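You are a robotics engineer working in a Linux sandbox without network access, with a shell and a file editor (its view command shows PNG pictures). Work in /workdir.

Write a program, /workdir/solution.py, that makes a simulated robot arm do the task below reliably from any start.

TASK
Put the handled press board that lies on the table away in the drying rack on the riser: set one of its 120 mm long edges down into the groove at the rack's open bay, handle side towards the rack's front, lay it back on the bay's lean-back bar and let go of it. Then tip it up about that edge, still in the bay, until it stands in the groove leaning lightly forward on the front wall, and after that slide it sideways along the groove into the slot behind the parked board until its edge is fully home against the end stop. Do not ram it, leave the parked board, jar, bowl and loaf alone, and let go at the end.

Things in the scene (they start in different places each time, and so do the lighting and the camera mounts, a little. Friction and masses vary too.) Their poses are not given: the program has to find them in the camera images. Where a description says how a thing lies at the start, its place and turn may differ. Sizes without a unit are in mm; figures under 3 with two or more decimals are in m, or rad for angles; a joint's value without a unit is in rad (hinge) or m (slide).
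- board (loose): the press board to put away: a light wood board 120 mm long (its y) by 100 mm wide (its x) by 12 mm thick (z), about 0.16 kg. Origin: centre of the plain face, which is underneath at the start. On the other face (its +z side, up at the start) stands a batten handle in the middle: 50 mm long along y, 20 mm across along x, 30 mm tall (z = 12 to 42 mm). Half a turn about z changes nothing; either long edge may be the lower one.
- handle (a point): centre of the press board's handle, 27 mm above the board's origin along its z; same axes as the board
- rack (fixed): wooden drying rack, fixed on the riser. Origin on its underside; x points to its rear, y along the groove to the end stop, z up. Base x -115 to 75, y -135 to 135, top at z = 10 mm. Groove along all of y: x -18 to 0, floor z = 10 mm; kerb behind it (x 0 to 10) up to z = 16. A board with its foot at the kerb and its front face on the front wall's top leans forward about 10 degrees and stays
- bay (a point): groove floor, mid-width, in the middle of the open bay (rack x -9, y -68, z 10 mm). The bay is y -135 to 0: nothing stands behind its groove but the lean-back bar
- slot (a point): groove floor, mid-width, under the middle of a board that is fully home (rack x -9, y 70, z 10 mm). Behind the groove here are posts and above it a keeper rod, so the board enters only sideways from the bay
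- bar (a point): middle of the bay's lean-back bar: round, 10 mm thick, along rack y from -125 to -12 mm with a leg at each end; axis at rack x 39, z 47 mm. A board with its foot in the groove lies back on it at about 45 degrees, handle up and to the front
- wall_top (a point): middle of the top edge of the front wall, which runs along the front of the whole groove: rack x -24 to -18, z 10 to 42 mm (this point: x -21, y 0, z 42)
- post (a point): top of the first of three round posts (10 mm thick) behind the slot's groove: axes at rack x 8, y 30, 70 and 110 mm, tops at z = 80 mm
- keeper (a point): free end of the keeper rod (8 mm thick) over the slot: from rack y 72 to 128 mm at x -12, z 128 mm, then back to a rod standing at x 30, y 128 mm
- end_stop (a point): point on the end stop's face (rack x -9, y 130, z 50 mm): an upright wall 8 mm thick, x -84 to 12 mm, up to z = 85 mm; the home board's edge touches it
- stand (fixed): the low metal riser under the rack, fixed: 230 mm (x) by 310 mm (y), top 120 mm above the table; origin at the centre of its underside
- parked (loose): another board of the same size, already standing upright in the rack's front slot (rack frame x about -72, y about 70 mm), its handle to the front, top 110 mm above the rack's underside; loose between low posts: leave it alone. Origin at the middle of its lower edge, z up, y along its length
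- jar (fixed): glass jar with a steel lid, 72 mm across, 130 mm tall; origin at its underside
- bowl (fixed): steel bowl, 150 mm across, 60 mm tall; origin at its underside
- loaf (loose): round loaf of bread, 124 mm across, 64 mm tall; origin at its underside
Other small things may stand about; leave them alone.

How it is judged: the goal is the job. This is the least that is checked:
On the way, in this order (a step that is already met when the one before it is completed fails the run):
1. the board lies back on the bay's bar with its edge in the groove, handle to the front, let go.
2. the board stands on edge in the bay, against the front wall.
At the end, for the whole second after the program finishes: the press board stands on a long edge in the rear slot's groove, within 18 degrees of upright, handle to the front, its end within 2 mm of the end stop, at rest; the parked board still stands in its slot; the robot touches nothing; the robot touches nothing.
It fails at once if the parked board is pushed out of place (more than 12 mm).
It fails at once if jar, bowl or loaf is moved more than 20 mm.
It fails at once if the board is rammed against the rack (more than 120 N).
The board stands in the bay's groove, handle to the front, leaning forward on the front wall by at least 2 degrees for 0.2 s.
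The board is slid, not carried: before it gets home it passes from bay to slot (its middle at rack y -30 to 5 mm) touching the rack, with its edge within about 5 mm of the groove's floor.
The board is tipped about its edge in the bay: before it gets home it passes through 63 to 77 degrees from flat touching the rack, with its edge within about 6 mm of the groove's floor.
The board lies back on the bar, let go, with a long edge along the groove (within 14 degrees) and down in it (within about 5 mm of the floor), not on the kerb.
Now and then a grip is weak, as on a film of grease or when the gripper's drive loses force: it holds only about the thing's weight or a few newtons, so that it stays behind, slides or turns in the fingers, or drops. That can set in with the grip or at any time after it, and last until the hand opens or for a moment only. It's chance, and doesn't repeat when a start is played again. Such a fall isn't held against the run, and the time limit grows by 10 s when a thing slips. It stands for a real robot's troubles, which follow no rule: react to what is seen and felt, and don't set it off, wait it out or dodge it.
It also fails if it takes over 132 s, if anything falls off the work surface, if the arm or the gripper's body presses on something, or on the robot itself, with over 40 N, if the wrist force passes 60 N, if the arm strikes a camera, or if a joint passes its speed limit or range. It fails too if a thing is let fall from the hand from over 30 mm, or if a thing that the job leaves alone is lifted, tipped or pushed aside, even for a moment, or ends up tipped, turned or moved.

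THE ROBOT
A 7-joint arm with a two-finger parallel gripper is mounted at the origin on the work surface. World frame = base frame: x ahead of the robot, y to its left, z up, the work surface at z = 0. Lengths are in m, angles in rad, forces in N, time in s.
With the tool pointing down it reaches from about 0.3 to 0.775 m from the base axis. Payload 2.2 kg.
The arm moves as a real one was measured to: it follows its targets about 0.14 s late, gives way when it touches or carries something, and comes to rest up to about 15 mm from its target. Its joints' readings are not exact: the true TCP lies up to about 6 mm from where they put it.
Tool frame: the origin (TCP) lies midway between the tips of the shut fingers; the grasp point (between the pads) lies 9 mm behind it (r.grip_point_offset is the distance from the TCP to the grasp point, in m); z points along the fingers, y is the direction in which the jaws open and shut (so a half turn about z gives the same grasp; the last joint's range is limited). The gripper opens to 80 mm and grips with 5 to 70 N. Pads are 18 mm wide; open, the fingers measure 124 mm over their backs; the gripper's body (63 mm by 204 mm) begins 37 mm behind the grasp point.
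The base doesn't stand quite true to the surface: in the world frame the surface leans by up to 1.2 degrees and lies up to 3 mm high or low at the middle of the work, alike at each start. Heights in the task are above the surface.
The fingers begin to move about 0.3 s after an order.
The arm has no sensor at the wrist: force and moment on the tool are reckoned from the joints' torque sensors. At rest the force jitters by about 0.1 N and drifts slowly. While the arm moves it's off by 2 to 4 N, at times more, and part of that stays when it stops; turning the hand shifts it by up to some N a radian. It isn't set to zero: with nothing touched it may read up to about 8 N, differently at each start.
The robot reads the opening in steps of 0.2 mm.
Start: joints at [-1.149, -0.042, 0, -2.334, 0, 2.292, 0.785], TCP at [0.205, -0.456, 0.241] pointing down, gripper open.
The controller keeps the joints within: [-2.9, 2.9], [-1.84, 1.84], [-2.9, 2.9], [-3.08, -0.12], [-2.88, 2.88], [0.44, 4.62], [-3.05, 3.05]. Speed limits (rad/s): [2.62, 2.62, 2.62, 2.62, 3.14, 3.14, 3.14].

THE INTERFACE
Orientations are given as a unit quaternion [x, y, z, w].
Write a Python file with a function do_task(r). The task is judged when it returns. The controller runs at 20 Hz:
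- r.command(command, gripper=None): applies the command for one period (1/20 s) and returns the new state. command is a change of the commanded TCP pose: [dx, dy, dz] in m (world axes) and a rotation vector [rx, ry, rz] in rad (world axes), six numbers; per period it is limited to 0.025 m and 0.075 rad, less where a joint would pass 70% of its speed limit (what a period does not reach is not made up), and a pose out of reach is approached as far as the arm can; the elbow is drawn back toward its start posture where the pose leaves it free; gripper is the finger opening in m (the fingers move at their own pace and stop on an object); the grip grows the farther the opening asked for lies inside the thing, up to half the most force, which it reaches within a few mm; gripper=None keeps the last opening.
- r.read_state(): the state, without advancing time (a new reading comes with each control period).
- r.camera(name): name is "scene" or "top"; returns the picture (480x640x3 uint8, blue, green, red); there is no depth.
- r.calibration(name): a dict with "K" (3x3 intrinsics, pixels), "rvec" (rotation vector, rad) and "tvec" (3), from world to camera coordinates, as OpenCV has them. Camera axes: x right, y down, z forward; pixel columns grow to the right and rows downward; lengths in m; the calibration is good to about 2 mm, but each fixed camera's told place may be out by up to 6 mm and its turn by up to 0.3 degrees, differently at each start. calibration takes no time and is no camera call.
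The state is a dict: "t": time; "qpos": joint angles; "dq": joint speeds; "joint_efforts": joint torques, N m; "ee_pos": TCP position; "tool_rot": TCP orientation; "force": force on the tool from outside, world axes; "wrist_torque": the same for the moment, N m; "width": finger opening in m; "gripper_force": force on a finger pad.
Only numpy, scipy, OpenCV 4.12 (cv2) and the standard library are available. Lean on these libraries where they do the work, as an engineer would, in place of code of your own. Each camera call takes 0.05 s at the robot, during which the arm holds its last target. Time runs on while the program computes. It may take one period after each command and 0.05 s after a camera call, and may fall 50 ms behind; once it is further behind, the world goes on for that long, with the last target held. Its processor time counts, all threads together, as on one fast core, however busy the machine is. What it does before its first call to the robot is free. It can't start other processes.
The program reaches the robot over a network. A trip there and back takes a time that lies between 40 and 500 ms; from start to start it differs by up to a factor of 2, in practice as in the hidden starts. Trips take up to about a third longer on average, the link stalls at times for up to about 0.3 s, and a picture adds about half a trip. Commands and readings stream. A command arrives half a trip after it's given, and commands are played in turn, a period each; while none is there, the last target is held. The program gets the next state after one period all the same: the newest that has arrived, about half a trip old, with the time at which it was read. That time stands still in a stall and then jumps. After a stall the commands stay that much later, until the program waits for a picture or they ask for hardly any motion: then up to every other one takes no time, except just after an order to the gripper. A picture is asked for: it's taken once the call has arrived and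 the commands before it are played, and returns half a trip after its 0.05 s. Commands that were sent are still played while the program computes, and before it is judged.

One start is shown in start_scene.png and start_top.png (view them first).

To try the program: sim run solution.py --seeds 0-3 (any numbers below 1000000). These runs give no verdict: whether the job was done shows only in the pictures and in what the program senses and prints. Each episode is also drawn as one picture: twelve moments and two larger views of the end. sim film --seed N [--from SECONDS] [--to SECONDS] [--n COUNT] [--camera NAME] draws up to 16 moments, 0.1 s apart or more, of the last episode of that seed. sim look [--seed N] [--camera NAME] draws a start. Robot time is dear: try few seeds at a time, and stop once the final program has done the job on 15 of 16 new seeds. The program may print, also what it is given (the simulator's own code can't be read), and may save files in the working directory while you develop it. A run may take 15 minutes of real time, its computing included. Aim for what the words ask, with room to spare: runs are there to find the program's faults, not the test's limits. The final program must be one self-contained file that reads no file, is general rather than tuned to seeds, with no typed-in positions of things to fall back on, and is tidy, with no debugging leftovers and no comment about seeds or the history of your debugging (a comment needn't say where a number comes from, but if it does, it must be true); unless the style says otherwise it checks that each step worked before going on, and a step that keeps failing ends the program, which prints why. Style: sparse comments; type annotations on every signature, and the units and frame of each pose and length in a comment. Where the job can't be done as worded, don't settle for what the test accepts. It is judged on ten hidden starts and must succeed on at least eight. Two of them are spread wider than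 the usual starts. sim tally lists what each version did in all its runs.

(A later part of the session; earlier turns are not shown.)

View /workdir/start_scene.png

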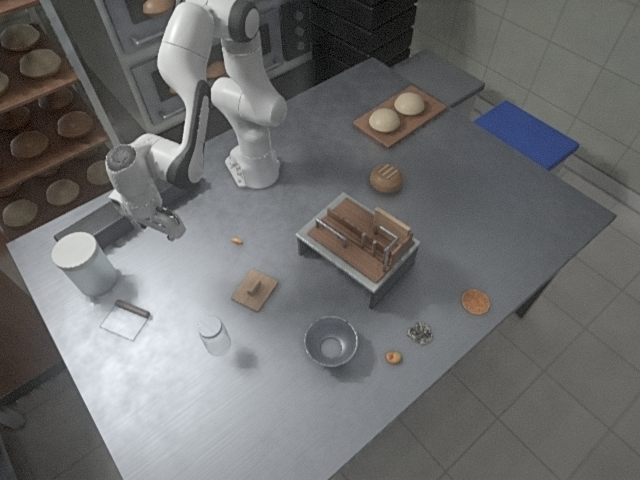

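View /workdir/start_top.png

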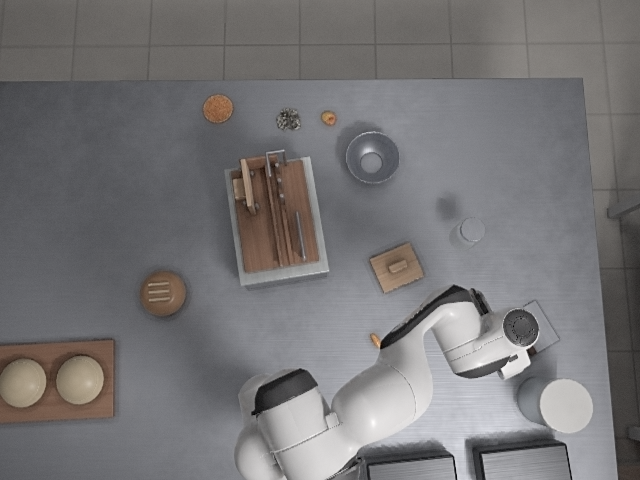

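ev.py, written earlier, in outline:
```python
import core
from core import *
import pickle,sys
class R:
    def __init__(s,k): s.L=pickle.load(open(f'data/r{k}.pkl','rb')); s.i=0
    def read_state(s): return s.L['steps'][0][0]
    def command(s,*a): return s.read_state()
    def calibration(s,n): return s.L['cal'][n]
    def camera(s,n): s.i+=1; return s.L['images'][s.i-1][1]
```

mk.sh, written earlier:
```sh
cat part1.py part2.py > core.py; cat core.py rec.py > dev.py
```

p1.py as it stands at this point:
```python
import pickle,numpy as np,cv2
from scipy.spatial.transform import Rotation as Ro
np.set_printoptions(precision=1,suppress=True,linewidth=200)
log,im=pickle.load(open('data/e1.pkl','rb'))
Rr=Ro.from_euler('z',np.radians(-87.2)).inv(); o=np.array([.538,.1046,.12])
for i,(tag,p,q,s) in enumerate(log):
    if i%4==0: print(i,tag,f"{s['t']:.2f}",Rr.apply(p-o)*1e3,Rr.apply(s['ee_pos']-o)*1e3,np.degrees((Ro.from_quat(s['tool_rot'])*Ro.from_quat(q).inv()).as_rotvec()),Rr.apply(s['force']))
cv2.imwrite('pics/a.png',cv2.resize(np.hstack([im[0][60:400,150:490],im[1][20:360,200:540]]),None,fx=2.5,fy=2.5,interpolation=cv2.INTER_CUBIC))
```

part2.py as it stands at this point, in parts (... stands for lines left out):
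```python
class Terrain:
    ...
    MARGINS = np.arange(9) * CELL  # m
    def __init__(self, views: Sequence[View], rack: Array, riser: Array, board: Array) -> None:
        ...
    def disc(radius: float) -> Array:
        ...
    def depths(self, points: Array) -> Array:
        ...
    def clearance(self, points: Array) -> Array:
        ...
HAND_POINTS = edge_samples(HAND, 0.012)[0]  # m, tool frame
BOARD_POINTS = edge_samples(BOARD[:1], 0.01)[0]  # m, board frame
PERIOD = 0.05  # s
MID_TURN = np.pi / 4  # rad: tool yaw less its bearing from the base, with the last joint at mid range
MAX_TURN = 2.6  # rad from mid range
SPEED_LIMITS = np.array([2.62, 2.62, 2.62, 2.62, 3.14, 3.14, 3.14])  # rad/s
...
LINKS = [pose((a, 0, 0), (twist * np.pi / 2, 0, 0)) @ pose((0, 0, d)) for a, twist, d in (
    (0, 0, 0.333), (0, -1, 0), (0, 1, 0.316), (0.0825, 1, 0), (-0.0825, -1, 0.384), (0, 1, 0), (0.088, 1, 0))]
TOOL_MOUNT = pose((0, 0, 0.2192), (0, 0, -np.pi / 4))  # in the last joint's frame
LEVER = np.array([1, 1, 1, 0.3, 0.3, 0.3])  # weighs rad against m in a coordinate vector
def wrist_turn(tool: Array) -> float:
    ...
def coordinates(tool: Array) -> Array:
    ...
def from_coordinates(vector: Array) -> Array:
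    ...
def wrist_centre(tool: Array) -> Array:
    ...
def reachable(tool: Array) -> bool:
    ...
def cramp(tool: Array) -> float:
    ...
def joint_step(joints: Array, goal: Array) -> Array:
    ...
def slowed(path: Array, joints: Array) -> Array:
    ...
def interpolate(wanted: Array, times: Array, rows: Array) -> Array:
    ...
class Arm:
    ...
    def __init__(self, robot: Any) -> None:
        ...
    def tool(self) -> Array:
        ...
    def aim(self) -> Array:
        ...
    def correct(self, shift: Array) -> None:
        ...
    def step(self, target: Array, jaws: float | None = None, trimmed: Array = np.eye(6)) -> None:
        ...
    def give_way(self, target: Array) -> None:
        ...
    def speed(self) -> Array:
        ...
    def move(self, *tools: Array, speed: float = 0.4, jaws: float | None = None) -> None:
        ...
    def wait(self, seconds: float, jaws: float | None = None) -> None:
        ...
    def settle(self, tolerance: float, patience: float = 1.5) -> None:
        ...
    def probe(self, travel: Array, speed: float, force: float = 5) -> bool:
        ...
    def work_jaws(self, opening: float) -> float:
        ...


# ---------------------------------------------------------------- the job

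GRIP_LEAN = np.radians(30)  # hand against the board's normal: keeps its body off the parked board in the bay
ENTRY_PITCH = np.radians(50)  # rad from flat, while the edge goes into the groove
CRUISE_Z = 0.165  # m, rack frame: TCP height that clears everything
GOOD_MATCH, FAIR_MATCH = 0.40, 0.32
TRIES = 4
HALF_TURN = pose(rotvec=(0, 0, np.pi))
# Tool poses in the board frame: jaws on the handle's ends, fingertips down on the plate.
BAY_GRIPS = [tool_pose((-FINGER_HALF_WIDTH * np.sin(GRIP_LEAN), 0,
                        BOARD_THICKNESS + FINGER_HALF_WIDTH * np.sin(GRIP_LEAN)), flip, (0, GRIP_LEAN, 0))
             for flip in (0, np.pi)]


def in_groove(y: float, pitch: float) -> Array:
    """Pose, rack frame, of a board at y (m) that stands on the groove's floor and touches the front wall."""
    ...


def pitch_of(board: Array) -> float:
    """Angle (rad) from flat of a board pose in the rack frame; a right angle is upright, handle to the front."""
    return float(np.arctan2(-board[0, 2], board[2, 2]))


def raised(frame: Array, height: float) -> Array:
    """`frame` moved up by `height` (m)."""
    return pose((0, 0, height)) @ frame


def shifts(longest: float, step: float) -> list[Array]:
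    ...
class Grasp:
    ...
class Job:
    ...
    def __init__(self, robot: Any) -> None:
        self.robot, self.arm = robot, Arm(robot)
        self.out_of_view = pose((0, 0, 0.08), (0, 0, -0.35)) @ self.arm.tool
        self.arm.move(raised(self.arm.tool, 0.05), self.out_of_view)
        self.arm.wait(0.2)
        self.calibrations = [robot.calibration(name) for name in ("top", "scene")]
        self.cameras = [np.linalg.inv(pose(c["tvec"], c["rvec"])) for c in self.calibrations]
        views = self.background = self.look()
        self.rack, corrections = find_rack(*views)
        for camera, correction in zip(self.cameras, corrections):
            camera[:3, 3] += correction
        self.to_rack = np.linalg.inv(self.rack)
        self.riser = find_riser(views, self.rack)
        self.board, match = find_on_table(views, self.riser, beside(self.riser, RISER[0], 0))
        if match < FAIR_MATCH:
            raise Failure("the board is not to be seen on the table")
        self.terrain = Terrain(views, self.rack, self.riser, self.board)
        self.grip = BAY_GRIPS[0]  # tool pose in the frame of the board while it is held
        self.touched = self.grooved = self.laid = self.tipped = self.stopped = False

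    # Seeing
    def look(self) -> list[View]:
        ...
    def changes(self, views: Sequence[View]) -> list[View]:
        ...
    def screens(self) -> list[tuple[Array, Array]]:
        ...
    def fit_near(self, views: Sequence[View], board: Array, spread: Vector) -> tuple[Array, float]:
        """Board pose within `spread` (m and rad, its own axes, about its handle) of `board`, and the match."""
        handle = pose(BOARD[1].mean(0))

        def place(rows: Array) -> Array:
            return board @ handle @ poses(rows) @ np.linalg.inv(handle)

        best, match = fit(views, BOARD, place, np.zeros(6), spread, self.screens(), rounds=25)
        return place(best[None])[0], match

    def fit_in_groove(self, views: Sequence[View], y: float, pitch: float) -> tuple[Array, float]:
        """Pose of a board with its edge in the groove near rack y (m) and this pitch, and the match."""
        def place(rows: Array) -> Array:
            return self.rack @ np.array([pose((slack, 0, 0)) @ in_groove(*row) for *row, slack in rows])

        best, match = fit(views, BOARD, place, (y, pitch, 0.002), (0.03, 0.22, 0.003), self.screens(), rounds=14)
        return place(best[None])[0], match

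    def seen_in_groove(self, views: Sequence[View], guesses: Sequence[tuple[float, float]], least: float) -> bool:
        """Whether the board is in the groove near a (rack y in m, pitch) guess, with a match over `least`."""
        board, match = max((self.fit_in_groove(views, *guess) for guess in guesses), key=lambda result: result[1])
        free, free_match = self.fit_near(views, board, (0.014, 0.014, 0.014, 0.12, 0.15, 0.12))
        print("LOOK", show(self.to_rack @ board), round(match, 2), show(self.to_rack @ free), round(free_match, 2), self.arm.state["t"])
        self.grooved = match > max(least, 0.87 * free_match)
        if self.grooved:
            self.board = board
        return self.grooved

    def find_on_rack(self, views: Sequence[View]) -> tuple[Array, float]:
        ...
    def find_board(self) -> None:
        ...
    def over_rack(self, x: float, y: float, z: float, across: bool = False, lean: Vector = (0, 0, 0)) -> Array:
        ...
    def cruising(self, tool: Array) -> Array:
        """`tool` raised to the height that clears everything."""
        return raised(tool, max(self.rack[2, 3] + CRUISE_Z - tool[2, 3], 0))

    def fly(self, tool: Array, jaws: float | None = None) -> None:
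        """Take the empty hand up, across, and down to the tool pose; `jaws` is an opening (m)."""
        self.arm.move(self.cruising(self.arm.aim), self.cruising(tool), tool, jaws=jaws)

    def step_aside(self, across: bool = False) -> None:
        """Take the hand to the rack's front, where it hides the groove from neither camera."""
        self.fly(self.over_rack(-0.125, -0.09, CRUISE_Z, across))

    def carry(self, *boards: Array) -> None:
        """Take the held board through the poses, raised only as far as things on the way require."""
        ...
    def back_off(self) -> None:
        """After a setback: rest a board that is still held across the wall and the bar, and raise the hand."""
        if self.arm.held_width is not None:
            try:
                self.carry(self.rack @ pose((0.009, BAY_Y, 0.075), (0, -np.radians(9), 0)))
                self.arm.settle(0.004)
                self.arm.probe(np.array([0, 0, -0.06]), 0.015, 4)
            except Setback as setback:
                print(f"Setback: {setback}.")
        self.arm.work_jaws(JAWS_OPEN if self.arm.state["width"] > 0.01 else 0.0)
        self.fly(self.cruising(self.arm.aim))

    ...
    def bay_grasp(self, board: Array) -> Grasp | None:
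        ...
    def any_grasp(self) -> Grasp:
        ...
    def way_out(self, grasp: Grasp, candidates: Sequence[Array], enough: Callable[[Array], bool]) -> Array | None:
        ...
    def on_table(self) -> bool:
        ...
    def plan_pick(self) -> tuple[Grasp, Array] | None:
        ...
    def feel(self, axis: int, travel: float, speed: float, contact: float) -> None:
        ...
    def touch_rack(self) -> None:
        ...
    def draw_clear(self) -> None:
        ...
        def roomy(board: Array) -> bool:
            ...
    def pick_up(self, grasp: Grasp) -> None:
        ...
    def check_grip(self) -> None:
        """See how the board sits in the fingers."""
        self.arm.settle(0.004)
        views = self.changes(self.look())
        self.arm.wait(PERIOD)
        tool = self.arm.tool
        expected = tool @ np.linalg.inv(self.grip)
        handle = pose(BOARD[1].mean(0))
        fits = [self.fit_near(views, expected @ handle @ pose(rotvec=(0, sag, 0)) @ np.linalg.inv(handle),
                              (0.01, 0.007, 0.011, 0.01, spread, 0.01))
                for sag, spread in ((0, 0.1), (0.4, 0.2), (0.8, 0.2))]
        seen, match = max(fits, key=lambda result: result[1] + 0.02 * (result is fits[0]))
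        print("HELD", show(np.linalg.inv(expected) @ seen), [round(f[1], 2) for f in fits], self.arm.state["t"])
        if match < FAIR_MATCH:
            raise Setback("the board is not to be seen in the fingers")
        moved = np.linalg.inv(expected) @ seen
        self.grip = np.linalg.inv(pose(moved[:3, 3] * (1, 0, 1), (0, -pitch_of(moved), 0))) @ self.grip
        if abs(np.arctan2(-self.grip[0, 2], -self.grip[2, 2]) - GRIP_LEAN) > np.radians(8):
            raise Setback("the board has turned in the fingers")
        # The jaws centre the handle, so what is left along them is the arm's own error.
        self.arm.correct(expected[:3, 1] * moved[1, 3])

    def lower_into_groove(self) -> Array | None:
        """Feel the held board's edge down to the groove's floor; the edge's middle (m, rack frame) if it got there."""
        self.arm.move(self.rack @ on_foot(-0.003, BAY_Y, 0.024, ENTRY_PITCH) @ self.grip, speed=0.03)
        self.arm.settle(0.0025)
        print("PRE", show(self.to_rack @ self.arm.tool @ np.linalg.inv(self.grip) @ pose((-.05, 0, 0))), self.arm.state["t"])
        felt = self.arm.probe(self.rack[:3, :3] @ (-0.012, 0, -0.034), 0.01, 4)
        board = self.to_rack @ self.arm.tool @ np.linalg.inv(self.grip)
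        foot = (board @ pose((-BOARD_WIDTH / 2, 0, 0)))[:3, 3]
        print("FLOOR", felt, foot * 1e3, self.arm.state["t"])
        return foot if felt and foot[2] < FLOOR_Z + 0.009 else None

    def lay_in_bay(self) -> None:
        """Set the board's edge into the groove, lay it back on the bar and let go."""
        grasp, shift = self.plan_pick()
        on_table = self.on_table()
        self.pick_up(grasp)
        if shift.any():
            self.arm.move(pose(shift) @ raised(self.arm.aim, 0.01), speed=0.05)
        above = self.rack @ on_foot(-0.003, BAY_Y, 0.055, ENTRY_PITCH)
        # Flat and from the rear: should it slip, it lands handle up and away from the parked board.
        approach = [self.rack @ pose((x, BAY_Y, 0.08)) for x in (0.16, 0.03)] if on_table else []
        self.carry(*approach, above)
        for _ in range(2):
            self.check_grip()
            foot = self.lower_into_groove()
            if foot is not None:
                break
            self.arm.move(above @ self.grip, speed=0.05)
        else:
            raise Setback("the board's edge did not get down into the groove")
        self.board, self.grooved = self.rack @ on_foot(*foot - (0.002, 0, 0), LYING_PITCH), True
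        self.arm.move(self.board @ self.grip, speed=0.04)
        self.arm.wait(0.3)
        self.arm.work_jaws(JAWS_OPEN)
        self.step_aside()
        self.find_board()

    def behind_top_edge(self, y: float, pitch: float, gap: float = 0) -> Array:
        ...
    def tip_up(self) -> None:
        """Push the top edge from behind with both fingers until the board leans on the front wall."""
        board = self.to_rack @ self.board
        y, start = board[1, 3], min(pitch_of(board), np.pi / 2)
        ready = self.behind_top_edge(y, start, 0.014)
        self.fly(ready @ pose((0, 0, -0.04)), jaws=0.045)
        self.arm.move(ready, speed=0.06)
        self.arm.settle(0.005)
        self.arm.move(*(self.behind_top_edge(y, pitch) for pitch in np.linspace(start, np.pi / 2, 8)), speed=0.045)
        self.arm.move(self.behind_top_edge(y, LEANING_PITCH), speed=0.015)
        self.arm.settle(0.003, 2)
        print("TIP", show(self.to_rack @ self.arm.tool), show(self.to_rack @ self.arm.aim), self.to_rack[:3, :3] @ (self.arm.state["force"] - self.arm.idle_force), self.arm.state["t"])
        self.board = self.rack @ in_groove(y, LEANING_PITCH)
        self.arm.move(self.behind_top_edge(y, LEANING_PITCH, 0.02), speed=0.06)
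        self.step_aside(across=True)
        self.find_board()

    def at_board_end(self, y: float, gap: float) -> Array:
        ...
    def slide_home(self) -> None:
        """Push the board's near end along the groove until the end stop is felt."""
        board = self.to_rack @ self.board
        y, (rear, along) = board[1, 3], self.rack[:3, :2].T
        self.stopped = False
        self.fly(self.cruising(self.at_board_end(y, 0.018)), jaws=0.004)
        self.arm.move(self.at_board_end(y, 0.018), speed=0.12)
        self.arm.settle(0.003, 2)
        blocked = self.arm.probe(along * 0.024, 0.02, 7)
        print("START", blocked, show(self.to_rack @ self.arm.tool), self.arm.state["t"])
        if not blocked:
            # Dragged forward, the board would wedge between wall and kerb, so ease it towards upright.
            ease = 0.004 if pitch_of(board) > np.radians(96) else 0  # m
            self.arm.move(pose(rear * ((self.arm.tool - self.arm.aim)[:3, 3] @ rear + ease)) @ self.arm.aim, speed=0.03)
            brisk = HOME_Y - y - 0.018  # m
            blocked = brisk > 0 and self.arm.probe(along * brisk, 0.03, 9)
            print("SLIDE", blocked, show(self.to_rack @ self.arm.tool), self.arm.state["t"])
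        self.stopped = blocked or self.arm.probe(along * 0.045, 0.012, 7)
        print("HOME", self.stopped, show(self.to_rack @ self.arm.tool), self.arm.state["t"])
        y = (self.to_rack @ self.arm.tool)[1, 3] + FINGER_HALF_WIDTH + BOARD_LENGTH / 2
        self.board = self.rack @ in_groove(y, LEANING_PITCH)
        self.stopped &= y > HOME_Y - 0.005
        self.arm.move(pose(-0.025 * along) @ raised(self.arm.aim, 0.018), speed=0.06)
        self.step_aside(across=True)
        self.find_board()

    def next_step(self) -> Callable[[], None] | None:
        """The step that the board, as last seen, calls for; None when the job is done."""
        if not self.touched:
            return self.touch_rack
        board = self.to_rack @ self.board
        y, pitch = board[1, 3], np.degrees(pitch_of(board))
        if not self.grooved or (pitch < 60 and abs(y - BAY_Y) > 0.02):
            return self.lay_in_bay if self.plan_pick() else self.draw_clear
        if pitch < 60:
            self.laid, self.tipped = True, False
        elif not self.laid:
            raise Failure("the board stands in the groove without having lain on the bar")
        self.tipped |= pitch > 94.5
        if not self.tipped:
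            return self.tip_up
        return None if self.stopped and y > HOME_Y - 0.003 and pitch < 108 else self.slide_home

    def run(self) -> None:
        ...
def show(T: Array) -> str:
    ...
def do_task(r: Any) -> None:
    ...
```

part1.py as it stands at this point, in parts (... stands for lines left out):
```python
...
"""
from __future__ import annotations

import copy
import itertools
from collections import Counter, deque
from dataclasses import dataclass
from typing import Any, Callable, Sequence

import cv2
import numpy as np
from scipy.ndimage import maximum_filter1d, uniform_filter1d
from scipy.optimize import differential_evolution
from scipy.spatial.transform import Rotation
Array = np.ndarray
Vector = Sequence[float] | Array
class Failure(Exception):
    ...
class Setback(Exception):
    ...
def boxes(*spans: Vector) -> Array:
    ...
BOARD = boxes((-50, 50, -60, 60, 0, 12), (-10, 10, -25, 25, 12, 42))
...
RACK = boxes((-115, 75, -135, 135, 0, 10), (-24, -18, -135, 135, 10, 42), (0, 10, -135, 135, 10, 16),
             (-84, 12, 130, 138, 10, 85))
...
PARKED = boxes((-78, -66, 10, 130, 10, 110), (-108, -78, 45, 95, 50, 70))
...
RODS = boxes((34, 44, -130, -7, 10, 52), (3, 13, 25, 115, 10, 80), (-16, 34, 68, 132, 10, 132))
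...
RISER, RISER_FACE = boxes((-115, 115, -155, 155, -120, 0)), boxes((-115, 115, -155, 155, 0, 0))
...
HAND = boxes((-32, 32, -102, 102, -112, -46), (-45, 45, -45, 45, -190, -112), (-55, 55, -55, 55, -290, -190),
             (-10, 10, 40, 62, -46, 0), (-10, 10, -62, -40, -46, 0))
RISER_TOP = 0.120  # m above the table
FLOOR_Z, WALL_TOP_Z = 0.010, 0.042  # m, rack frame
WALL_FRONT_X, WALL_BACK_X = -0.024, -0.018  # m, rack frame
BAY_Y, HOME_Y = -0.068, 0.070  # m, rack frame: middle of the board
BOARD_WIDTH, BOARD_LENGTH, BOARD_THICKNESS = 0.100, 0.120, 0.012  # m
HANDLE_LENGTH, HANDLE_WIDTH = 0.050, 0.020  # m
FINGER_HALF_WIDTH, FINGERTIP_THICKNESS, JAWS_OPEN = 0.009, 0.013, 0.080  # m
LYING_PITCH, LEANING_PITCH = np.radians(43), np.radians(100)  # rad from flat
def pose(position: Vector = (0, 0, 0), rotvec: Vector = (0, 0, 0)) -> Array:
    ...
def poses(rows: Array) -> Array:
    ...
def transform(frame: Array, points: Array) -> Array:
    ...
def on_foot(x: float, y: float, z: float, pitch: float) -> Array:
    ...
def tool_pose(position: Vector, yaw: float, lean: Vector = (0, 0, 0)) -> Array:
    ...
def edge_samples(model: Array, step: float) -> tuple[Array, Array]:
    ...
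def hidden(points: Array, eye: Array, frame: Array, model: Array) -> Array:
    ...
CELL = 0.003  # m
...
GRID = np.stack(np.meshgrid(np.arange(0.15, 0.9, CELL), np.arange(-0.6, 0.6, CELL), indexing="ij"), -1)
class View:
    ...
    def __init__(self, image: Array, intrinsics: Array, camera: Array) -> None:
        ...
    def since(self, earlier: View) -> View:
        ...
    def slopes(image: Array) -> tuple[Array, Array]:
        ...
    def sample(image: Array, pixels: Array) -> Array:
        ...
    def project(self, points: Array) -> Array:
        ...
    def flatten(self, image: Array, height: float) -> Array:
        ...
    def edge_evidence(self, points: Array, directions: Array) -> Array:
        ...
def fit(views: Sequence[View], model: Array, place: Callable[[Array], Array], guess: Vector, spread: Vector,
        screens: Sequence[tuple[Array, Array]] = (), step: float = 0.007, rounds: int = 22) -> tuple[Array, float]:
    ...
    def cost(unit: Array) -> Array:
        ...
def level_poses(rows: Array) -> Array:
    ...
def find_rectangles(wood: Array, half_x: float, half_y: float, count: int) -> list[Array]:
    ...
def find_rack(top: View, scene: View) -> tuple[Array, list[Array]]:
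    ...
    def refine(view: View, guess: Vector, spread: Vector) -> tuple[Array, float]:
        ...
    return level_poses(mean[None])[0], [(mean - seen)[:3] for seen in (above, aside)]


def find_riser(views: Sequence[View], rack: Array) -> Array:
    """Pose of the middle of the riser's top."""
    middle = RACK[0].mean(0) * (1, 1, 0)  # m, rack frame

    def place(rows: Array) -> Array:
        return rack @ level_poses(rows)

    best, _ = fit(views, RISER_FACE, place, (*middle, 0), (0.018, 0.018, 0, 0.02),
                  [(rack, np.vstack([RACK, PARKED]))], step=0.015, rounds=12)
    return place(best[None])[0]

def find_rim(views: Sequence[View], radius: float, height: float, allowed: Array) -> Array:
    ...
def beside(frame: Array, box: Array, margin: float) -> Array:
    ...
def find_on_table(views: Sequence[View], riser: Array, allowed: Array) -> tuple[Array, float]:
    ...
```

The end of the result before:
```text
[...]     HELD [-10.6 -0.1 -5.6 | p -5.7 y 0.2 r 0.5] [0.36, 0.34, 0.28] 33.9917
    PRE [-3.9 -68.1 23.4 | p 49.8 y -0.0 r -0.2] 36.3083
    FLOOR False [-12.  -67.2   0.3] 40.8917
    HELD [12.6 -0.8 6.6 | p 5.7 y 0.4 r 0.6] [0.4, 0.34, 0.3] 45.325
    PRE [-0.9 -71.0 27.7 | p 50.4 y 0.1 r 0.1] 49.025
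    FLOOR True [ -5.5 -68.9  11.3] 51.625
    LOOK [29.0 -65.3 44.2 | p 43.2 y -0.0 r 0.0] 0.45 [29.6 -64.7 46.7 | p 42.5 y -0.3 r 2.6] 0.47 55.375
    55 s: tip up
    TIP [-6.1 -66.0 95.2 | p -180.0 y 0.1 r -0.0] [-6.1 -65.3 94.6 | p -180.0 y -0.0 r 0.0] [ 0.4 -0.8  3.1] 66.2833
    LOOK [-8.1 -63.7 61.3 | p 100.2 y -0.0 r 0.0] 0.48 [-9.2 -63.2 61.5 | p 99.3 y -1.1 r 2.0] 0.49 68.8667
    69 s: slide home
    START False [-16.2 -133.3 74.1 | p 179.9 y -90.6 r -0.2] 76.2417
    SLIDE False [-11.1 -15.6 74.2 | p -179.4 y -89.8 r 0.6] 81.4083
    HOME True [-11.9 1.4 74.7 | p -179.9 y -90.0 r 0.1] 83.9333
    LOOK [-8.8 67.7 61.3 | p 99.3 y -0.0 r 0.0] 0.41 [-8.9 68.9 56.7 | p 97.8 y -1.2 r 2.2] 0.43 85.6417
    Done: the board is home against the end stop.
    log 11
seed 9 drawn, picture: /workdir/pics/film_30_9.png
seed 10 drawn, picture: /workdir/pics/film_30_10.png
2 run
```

```bash
cd /workdir; cat > held.py <<'E'
from ev import *
ims=[]
for k,i,j,V,tool,s,meta in each([4,7,8,9,10,11]):
    if not .045<s['width']<.055 or i>1: continue
    ex=tool@np.linalg.inv(meta['grip']); W=j.changes(V)
    # contact pose: just before the jaws open
    S=j.robot.L['steps']; n=max(n for n,x in enumerate(S) if x[4]==JAWS_OPEN and x[0]['width']>.045); c=S[n-10]
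    T=pose(c[0]['ee_pos']+c[3],Rotation.from_quat(c[0]['tool_rot']).as_rotvec())
    print(k,'foot by nominal grip',show(j.to_rack@T@np.linalg.inv(meta['grip'])@pose((-.05,0,0))))
    for name,VV in (('since',W),('plain',V),('top',W[:1]),('scene',W[1:])):
        seen,m=j.fit_near(VV,ex,(.01,.004,.006,.01,.06,.01)); print('   ',name,show(np.linalg.inv(ex)@seen),round(m,2))
    for c in (0,1):
        v=V[c]; u=v.project(ex[:3,3]).astype(int)-40
        im=cv2.resize(j.robot.L['images'][2*i+c][1][u[1]:u[1]+80,u[0]:u[0]+80],None,fx=5.5,fy=5.5,interpolation=cv2.INTER_CUBIC)
        P=transform(ex,edge_samples(BOARD,.004)[0]); P=P[~np.any([hidden(P,v.camera[:3,3],*sc) for sc in [(ex,BOARD),*j.screens()]],0)]
        for p in (v.project(P)-u+.5)*5.5-.5: cv2.circle(im,tuple(np.round(p).astype(int)),1,(0,255,0),-1)
        ims.append(im)
cv2.imwrite('pics/a.png',np.vstack([np.hstack(ims[i:i+4]) for i in range(0,len(ims),4)]))
E
OMP_NUM_THREADS=1 python3 held.py
```

View /workdir/pics/a.png

```text
4 foot by nominal grip [-6.2 -64.0 12.7 | p 52.2 y -0.2 r 0.4]
    since [2.8 -1.6 1.9 | p 0.8 y -0.6 r 0.6] 0.46
    plain [-0.2 -3.7 1.8 | p -0.6 y -0.5 r 0.6] 0.51
    top [-3.2 -4.2 -1.2 | p -1.0 y 0.5 r -0.6] 0.58
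    scene [-10.1 -2.6 1.1 | p -0.2 y -0.6 r 0.5] 0.44
7 foot by nominal grip [-12.3 -69.3 9.6 | p 44.6 y -0.1 r -0.3]
    since [2.8 -3.7 0.3 | p 2.2 y -0.3 r 0.3] 0.62
    plain [2.2 -3.5 -0.7 | p 3.4 y 0.1 r -0.2] 0.64
    top [1.3 -4.2 1.8 | p -0.6 y 0.5 r -0.6] 0.69
    scene [3.4 -3.7 0.3 | p 2.1 y -0.5 r 0.5] 0.58
8 foot by nominal grip [-1.6 -61.5 13.6 | p 51.2 y -0.4 r 1.0]
    since [-2.9 -4.2 1.7 | p -1.9 y 0.5 r -0.6] 0.56
    plain [-3.2 -4.3 1.6 | p -1.5 y 0.5 r -0.6] 0.61
    top [-11.4 -2.7 -3.1 | p -3.4 y 0.6 r -0.2] 0.57
    scene [-6.3 -4.1 2.2 | p 1.0 y 0.5 r -0.2] 0.58
9 foot by nominal grip [-8.2 -66.3 10.9 | p 47.8 y -0.3 r 0.8]
    since [6.5 -0.6 2.6 | p 1.5 y 0.2 r -0.6] 0.55
    plain [5.0 -0.7 2.6 | p 1.1 y 0.4 r -0.5] 0.58
    top [-5.2 1.6 -5.9 | p 3.4 y 0.2 r 0.0] 0.59
    scene [-2.9 -4.2 2.2 | p 1.3 y 0.5 r -0.6] 0.54
10 foot by nominal grip [-4.1 -60.5 10.1 | p 51.5 y -0.4 r 1.2]
    since [-0.8 -1.8 2.2 | p -2.5 y 0.1 r -0.5] 0.58
    plain [0.4 -1.7 1.3 | p -1.2 y 0.4 r -0.5] 0.63
    top [-4.9 -0.1 -4.9 | p 1.2 y -0.2 r -0.5] 0.56
    scene [-10.5 -3.7 2.0 | p -1.5 y 0.5 r -0.3] 0.61
11 foot by nominal grip [-9.1 -66.7 10.3 | p 48.8 y -0.5 r -0.1]
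    since [-7.7 -0.4 -4.6 | p -3.4 y 0.6 r 0.5] 0.35
    plain [2.5 -2.4 -0.0 | p -0.1 y 0.4 r 0.6] 0.45
    top [1.2 -2.3 0.9 | p -3.1 y 0.6 r 0.5] 0.52
    scene [-10.0 -3.4 1.7 | p -0.8 y 0.4 r 0.6] 0.29
```

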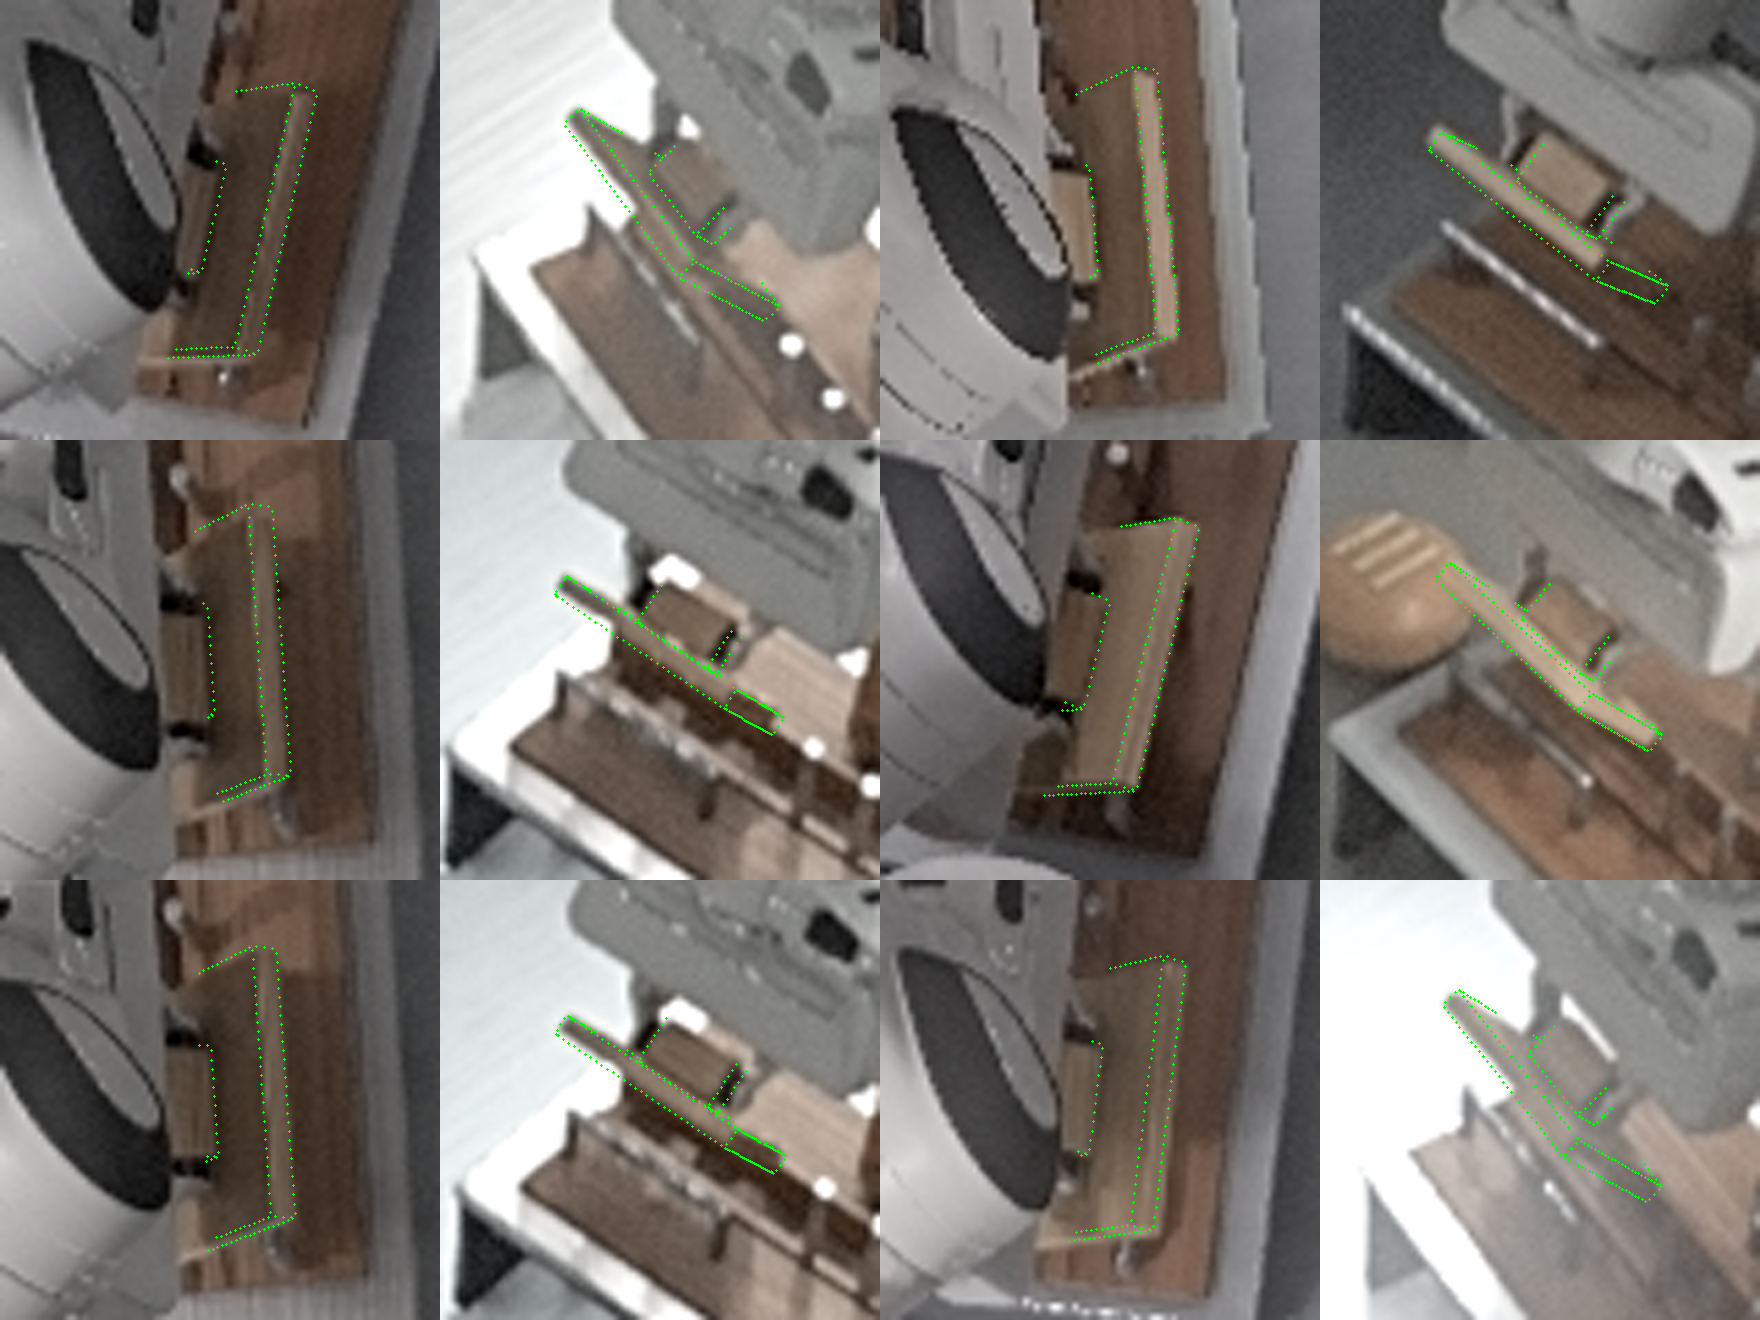

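```bash
cd /workdir; python3 - <<'E'
def rep(a,b,n=1):
    global s
    assert s.count(a)>=1,a
    s=s.replace(a,b)
s=open('part2.py').read()
a=s.index("    def seen_in_groove"); b=s.index("    # Moving")
s=s[:a]+'''    def fit_anywhere(self, views: Sequence[View], height: float, allowed: Array) -> tuple[Array, float]:
        """Pose of a board that lies handle up, at any slant, near world z `height` (m), and the match."""
        wood = views[0].flatten(views[0].wood, height) * allowed
        (x, y, yaw), = find_rectangles(wood, BOARD_WIDTH / 2, BOARD_LENGTH / 2, 1)
        rough = [pose((x, y, height), (0, 0, yaw + turn)) @ pose(rotvec=(0, pitch, 0))
                 for turn in (0, np.pi / 2) for pitch in (-0.55, 0, 0.55)]
        best, _ = best_fit(self.fit_near(views, board, (0.02, 0.02, 0.022, 0.25, 0.3, 0.25)) for board in rough)
        return self.fit_near(views, best, (0.008, 0.008, 0.008, 0.12, 0.12, 0.08))

    def weigh_up(self, views: Sequence[View], guesses: Sequence[tuple[float, float]],
                 rivals: Sequence[tuple[Array, float]]) -> float:
        """Take the board to be in the groove near a (rack y in m, pitch) guess unless a rival fit is clearly better."""
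        board, match = best_fit(self.fit_in_groove(views, *guess) for guess in guesses)
        if pitch_of(self.to_rack @ board) < np.radians(60):
            rivals = [*rivals, self.fit_near(views, board, (0.014, 0.014, 0.014, 0.12, 0.15, 0.12))]
        rival, rival_match = best_fit(rivals)
        print("LOOK", show(self.to_rack @ board), round(match, 2), show(self.to_rack @ rival), [round(f[1], 2) for f in rivals], self.arm.state["t"])
        self.grooved = match > 0.88 * rival_match
        self.board = board if self.grooved else rival
        return match if self.grooved else rival_match

    def find_board(self) -> None:
        """Look for the board: first on the rack, if it was left there, then everywhere."""
        if not self.on_table():
            left = self.to_rack @ self.board
            self.fly(self.over_rack(-0.125, -0.09, CRUISE_Z, across=pitch_of(left) > np.radians(60)))
            views = self.changes(self.look())
            flat = self.fit_near(views, self.rack @ ACROSS_RAILS, (0.02, 0.015, 0.008, 0.06, 0.1, 0.12))
            if self.weigh_up(views, [(left[1, 3], max(pitch_of(left), LYING_PITCH))], [flat]) > GOOD_MATCH:
                return
        self.fly(self.out_of_view)
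        self.arm.wait(0.2)
        views = self.look()
        self.board, match = find_on_table(views, self.riser, self.terrain.grown[0] < -0.5)
        self.grooved = False
        print("TABLE", show(self.board), round(match, 2))
        if match > 0.48:
            return
        views = self.changes(views)
        off_riser = beside(self.riser, RISER[0], 0.02)
        rivals = [(self.board, 0.9 * match), self.fit_anywhere(views, self.rack[2, 3] + WALL_TOP_Z, ~off_riser),
                  self.fit_anywhere(views, self.terrain.table + 0.02, off_riser)]
        guesses = [(BAY_Y, LYING_PITCH), *((y, LEANING_PITCH) for y in np.linspace(BAY_Y, HOME_Y, 4))]
        if self.weigh_up(views, guesses, rivals) < FAIR_MATCH:
            raise Failure("the board is not to be seen handle up, on the table or on the rack")

'''+s[b:]
a=s.index("    def step_aside"); b=s.index("    def carry")
s=s[:a]+s[b:]
rep("        self.step_aside()\n",""); rep("        self.step_aside(across=True)\n","")
rep("def raised(",'''def best_fit(fits: Iterable[tuple[Array, float]]) -> tuple[Array, float]:
    return max(fits, key=lambda result: result[1])


def raised(''')
rep("HALF_TURN = pose(rotvec=(0, 0, np.pi))\n","HALF_TURN = pose(rotvec=(0, 0, np.pi))\nACROSS_RAILS = pose((0.009, BAY_Y, 0.047), (0, -np.radians(9), 0))  # board on wall and bar, rack frame\n")
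rep("self.carry(self.rack @ pose((0.009, BAY_Y, 0.075), (0, -np.radians(9), 0)))","self.board = self.rack @ ACROSS_RAILS\n                self.carry(raised(self.board, 0.025))")
a=s.index("        handle = pose(BOARD[1].mean(0))\n        fits"); b=s.index("    def lower_into_groove")
s=s[:a]+'''        _, as_gripped = self.fit_near(views, expected, (0.004, 0.005, 0.003, 0.01, 0.04, 0.01))
        fits = [self.fit_near(views, expected @ HANDLE @ pose(rotvec=(0, sag, 0)) @ np.linalg.inv(HANDLE),
                              (0.012, 0.005, 0.016, 0.01, 0.2, 0.01)) for sag in (0, 0.4, 0.8)]
        seen, match = best_fit(fits)
        moved = np.linalg.inv(expected) @ seen
        print("HELD", show(moved), round(as_gripped, 2), [round(f[1], 2) for f in fits], self.arm.state["t"])
        if match > as_gripped + 0.05:
            self.grip = np.linalg.inv(pose(moved[:3, 3] * (1, 0, 1), (0, -pitch_of(moved), 0))) @ self.grip
        if abs(np.arctan2(-self.grip[0, 2], -self.grip[2, 2]) - GRIP_LEAN) > np.radians(8):
            raise Setback("the board has turned in the fingers")

'''+s[b:]
rep("""        tool = self.arm.tool
        expected = tool @ np""","""        expected = self.arm.tool @ np""")
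rep("""        handle = pose(BOARD[1].mean(0))

        def place(rows: Array) -> Array:
            return board @ handle @ poses(rows) @ np.linalg.inv(handle)""","""        def place(rows: Array) -> Array:
            return board @ HANDLE @ poses(rows) @ np.linalg.inv(HANDLE)""")
rep("ACROSS_RAILS = pose","HANDLE = pose(BOARD[1].mean(0))  # board frame\nACROSS_RAILS = pose")
rep("GOOD_MATCH, FAIR_MATCH = 0.40, 0.32","GOOD_MATCH, FAIR_MATCH = 0.38, 0.32")
rep("""        self.stopped &= y > HOME_Y - 0.005
""","""        self.stopped &= y > HOME_Y - 0.003 or abs(y - self.last_stop) < 0.001
        self.last_stop = y
""")
rep("self.stopped and y > HOME_Y - 0.003 and","self.stopped and y > HOME_Y - 0.005 and")
rep("self.tipped = self.stopped = False\n","self.tipped = self.stopped = False\n        self.last_stop = BAY_Y  # m, rack y at which the last slide ended\n")
open('part2.py','w').write(s)
s=open('part1.py').read()
rep("Callable, Sequence","Callable, Iterable, Sequence")
open('part1.py','w').write(s)
E
sh mk.sh
cat > inj.py <<'E'

_n={'c':0,'l':0}
_cg=Job.check_grip
def cg(self):
    _n['c']+=1
    if _n['c']==1:
        self.arm.wait(0.3); self.arm.wait(1.5,self.arm.state['width']-WEAK); print('WEAK',self.arm.state['gripper_force'],self.arm.state['width'])
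        self.arm.wait(0.6,0.0)
    _cg(self)
Job.check_grip=cg
E
(cat core.py; echo "WEAK=0.00012"; cat inj.py rec.py) > dev2.py; sim run dev2.py --seeds 12; sim run dev.py --seeds 13-14
```

```text
seed 12: ran (84.58 s, 2.02 s of it while the program computed)
  peaks (forces smoothed over 0.04 s; joint_speed as a share of its limit): {'wrist_N': 18.58, 'joint_speed': 0.42}
  printed:
    1 s: touch rack
    TOUCH 2 -5.9 [-52.4 -111.1 15.9 | p -179.8 y 0.1 r 0.2] 10.45
    TOUCH 0 -2.1 [-30.9 -107.3 30.1 | p -179.6 y -0.5 r 0.1] 13.625
    TOUCH 1 -0.2 [-19.0 -147.8 33.4 | p 179.3 y -0.2 r 0.4] 17.975
    18 s: lay in bay
    GRASP [475.7 -168.9 0.0 | p -0.0 y -103.5 r 0.0] 0.024 18.3917
    RESYNC 0.014243553578677896
    DOWN [-1.2 -3.0 2.3 | p 0.0 y -0.2 r 0.2] 28.1333
    GRIP 0.049848 34.981436133384705 29.6417
    WEAK 17.699651420116425 0.049848
    HELD [-0.8 -0.0 -2.3 | p -0.2 y 0.2 r -0.0] 0.6 [0.6, 0.56, 0.5] 38.9167
    PRE [-4.4 -63.5 25.9 | p 50.3 y -0.2 r -0.2] 41.9583
    FLOOR True [ -7.7 -70.7  11.1] 45.0
    LOOK [29.3 -64.6 45.6 | p 45.3 y 0.0 r 0.0] 0.56 [29.4 -64.4 45.4 | p 45.4 y 0.2 r 0.6] [0.39, 0.56] 48.8083
    49 s: tip up
    TIP [-6.5 -66.8 96.0 | p -179.9 y 0.1 r -0.1] [-6.1 -64.6 94.6 | p 180.0 y 0.0 r 0.0] [ 0.7 -0.6  1.4] 60.2667
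    LOOK [-8.8 -65.1 61.4 | p 102.5 y 0.0 r 0.0] 0.55 [8.0 -77.0 38.9 | p 10.6 y 1.0 r -3.3] [0.22] 62.875
    63 s: slide home
    START False [-14.3 -134.9 73.8 | p 179.9 y -90.6 r -0.2] 70.6
    SLIDE False [-9.7 -15.4 76.0 | p -179.5 y -89.9 r 0.5] 75.9417
    HOME True [-11.1 2.4 75.7 | p -179.9 y -89.9 r 0.2] 79.1083
    LOOK [-9.3 68.9 61.3 | p 99.4 y 0.0 r 0.0] 0.55 [4.6 -80.9 47.1 | p 8.0 y -2.1 r -2.0] [0.16] 80.8167
    Done: the board is home against the end stop.
    log 12
seed 12 drawn, picture: /workdir/pics/film_31_12.png
1 run
seed 13: ran (78.66 s, 2.21 s of it while the program computed)
  peaks (forces smoothed over 0.04 s; joint_speed as a share of its limit): {'wrist_N': 15.74, 'joint_speed': 0.42}
  printed:
    1 s: touch rack
    TOUCH 2 -6.8 [-52.0 -111.3 16.8 | p -179.8 y 0.3 r 0.1] 9.9167
    TOUCH 0 -4.8 [-28.2 -107.5 29.6 | p 179.9 y 0.0 r -0.1] 13.2333
    TOUCH 1 0.7 [-20.4 -148.7 32.6 | p 179.9 y 0.0 r 0.3] 17.3083
    18 s: lay in bay
    GRASP [449.4 -164.7 0.0 | p -0.0 y -161.6 r 0.0] 0.024 17.725
    DOWN [-2.9 0.7 4.1 | p 0.3 y -0.0 r -0.5] 26.475
    GRIP 0.049848 37.487664765212685 28.025
    HELD [-0.9 -2.0 1.6 | p -0.6 y -0.2 r 0.4] 0.52 [0.52, 0.48, 0.42] 35.3917
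    PRE [-3.2 -63.9 25.8 | p 50.3 y -0.1 r 0.0] 38.4833
    FLOOR True [ -7.1 -68.6  10.3] 41.2083
    LOOK [29.6 -65.1 45.7 | p 45.5 y 0.0 r 0.0] 0.48 [29.1 -65.0 44.7 | p 45.7 y 0.1 r 0.3] [0.35, 0.48] 44.8833
    45 s: tip up
    TIP [-5.3 -67.5 97.1 | p 180.0 y 0.0 r 0.2] [-6.1 -65.1 94.6 | p 180.0 y 0.0 r -0.0] [ 0.3  0.3 -1.2] 55.7417
    LOOK [-8.9 -65.3 61.3 | p 99.5 y 0.0 r 0.0] 0.51 [-4.1 -70.2 45.5 | p 3.4 y 1.1 r -3.5] [0.3] 58.3417
    58 s: slide home
    START False [-15.5 -134.4 73.3 | p -179.9 y -89.9 r 0.1] 65.8083
    SLIDE False [-11.5 -15.5 73.9 | p -180.0 y -90.1 r 0.0] 71.0083
    HOME True [-11.3 2.2 74.5 | p -179.8 y -89.9 r 0.2] 73.9
    LOOK [-9.1 70.2 61.4 | p 100.5 y 0.0 r 0.0] 0.54 [-3.1 -54.7 45.6 | p 5.1 y -0.2 r 3.0] [0.23] 75.6
    Done: the board is home against the end stop.
    log 13
seed 14: ran (80.17 s, 2.14 s of it while the program computed)
  peaks (forces smoothed over 0.04 s; joint_speed as a share of its limit): {'wrist_N': 16.24, 'joint_speed': 0.42}
  printed:
    1 s: touch rack
    TOUCH 2 -5.9 [-52.2 -111.5 15.9 | p -179.9 y 0.0 r 0.0] 9.9083
    TOUCH 0 -10.4 [-22.6 -108.9 30.1 | p -179.8 y -0.1 r -0.0] 13.125
    TOUCH 1 -5.0 [-21.4 -143.0 31.6 | p 179.6 y -0.1 r 0.1] 17.3667
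    18 s: lay in bay
    GRASP [386.9 -250.1 0.0 | p -0.0 y -77.3 r 0.0] 0.021 17.7667
    DOWN [3.1 -0.1 4.1 | p 0.1 y -0.1 r 0.0] 27.4083
    GRIP 0.049848 34.82976257801056 28.85
    HELD [-3.3 0.9 -1.5 | p 0.3 y 0.6 r 0.5] 0.55 [0.55, 0.47, 0.45] 35.7417
    PRE [-3.6 -63.9 25.4 | p 50.2 y -0.0 r -0.1] 38.8083
    FLOOR True [ -6.8 -69.3  11.8] 41.475
    LOOK [27.6 -63.8 45.2 | p 44.8 y 0.0 r 0.0] 0.53 [27.9 -63.4 46.8 | p 44.3 y 0.1 r 2.2] [0.38, 0.54] 47.0083
    47 s: tip up
    TIP [-5.8 -66.7 98.7 | p 180.0 y 0.1 r 0.2] [-6.1 -63.8 94.6 | p 180.0 y 0.0 r -0.0] [-0.2 -0.4  0.7] 57.9
    LOOK [-8.6 -63.4 61.3 | p 99.5 y 0.0 r 0.0] 0.55 [-1.1 -55.7 53.6 | p 14.8 y 1.7 r -3.3] [0.23] 60.5083
    61 s: slide home
    START False [-16.2 -133.0 74.7 | p 180.0 y -90.4 r -0.1] 67.5417
    SLIDE False [-11.9 -15.5 73.9 | p -179.8 y -90.0 r 0.2] 72.725
    HOME True [-12.2 2.3 74.7 | p -179.8 y -90.0 r 0.2] 75.675
    LOOK [-8.5 70.8 61.4 | p 100.5 y 0.0 r 0.0] 0.52 [9.6 -54.0 55.2 | p 11.3 y 6.9 r -0.3] [0.15] 77.3583
    Done: the board is home against the end stop.
    log 14
seed 13 drawn, picture: /workdir/pics/film_33_13.png
seed 14 drawn, picture: /workdir/pics/film_33_14.png
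2 run
```

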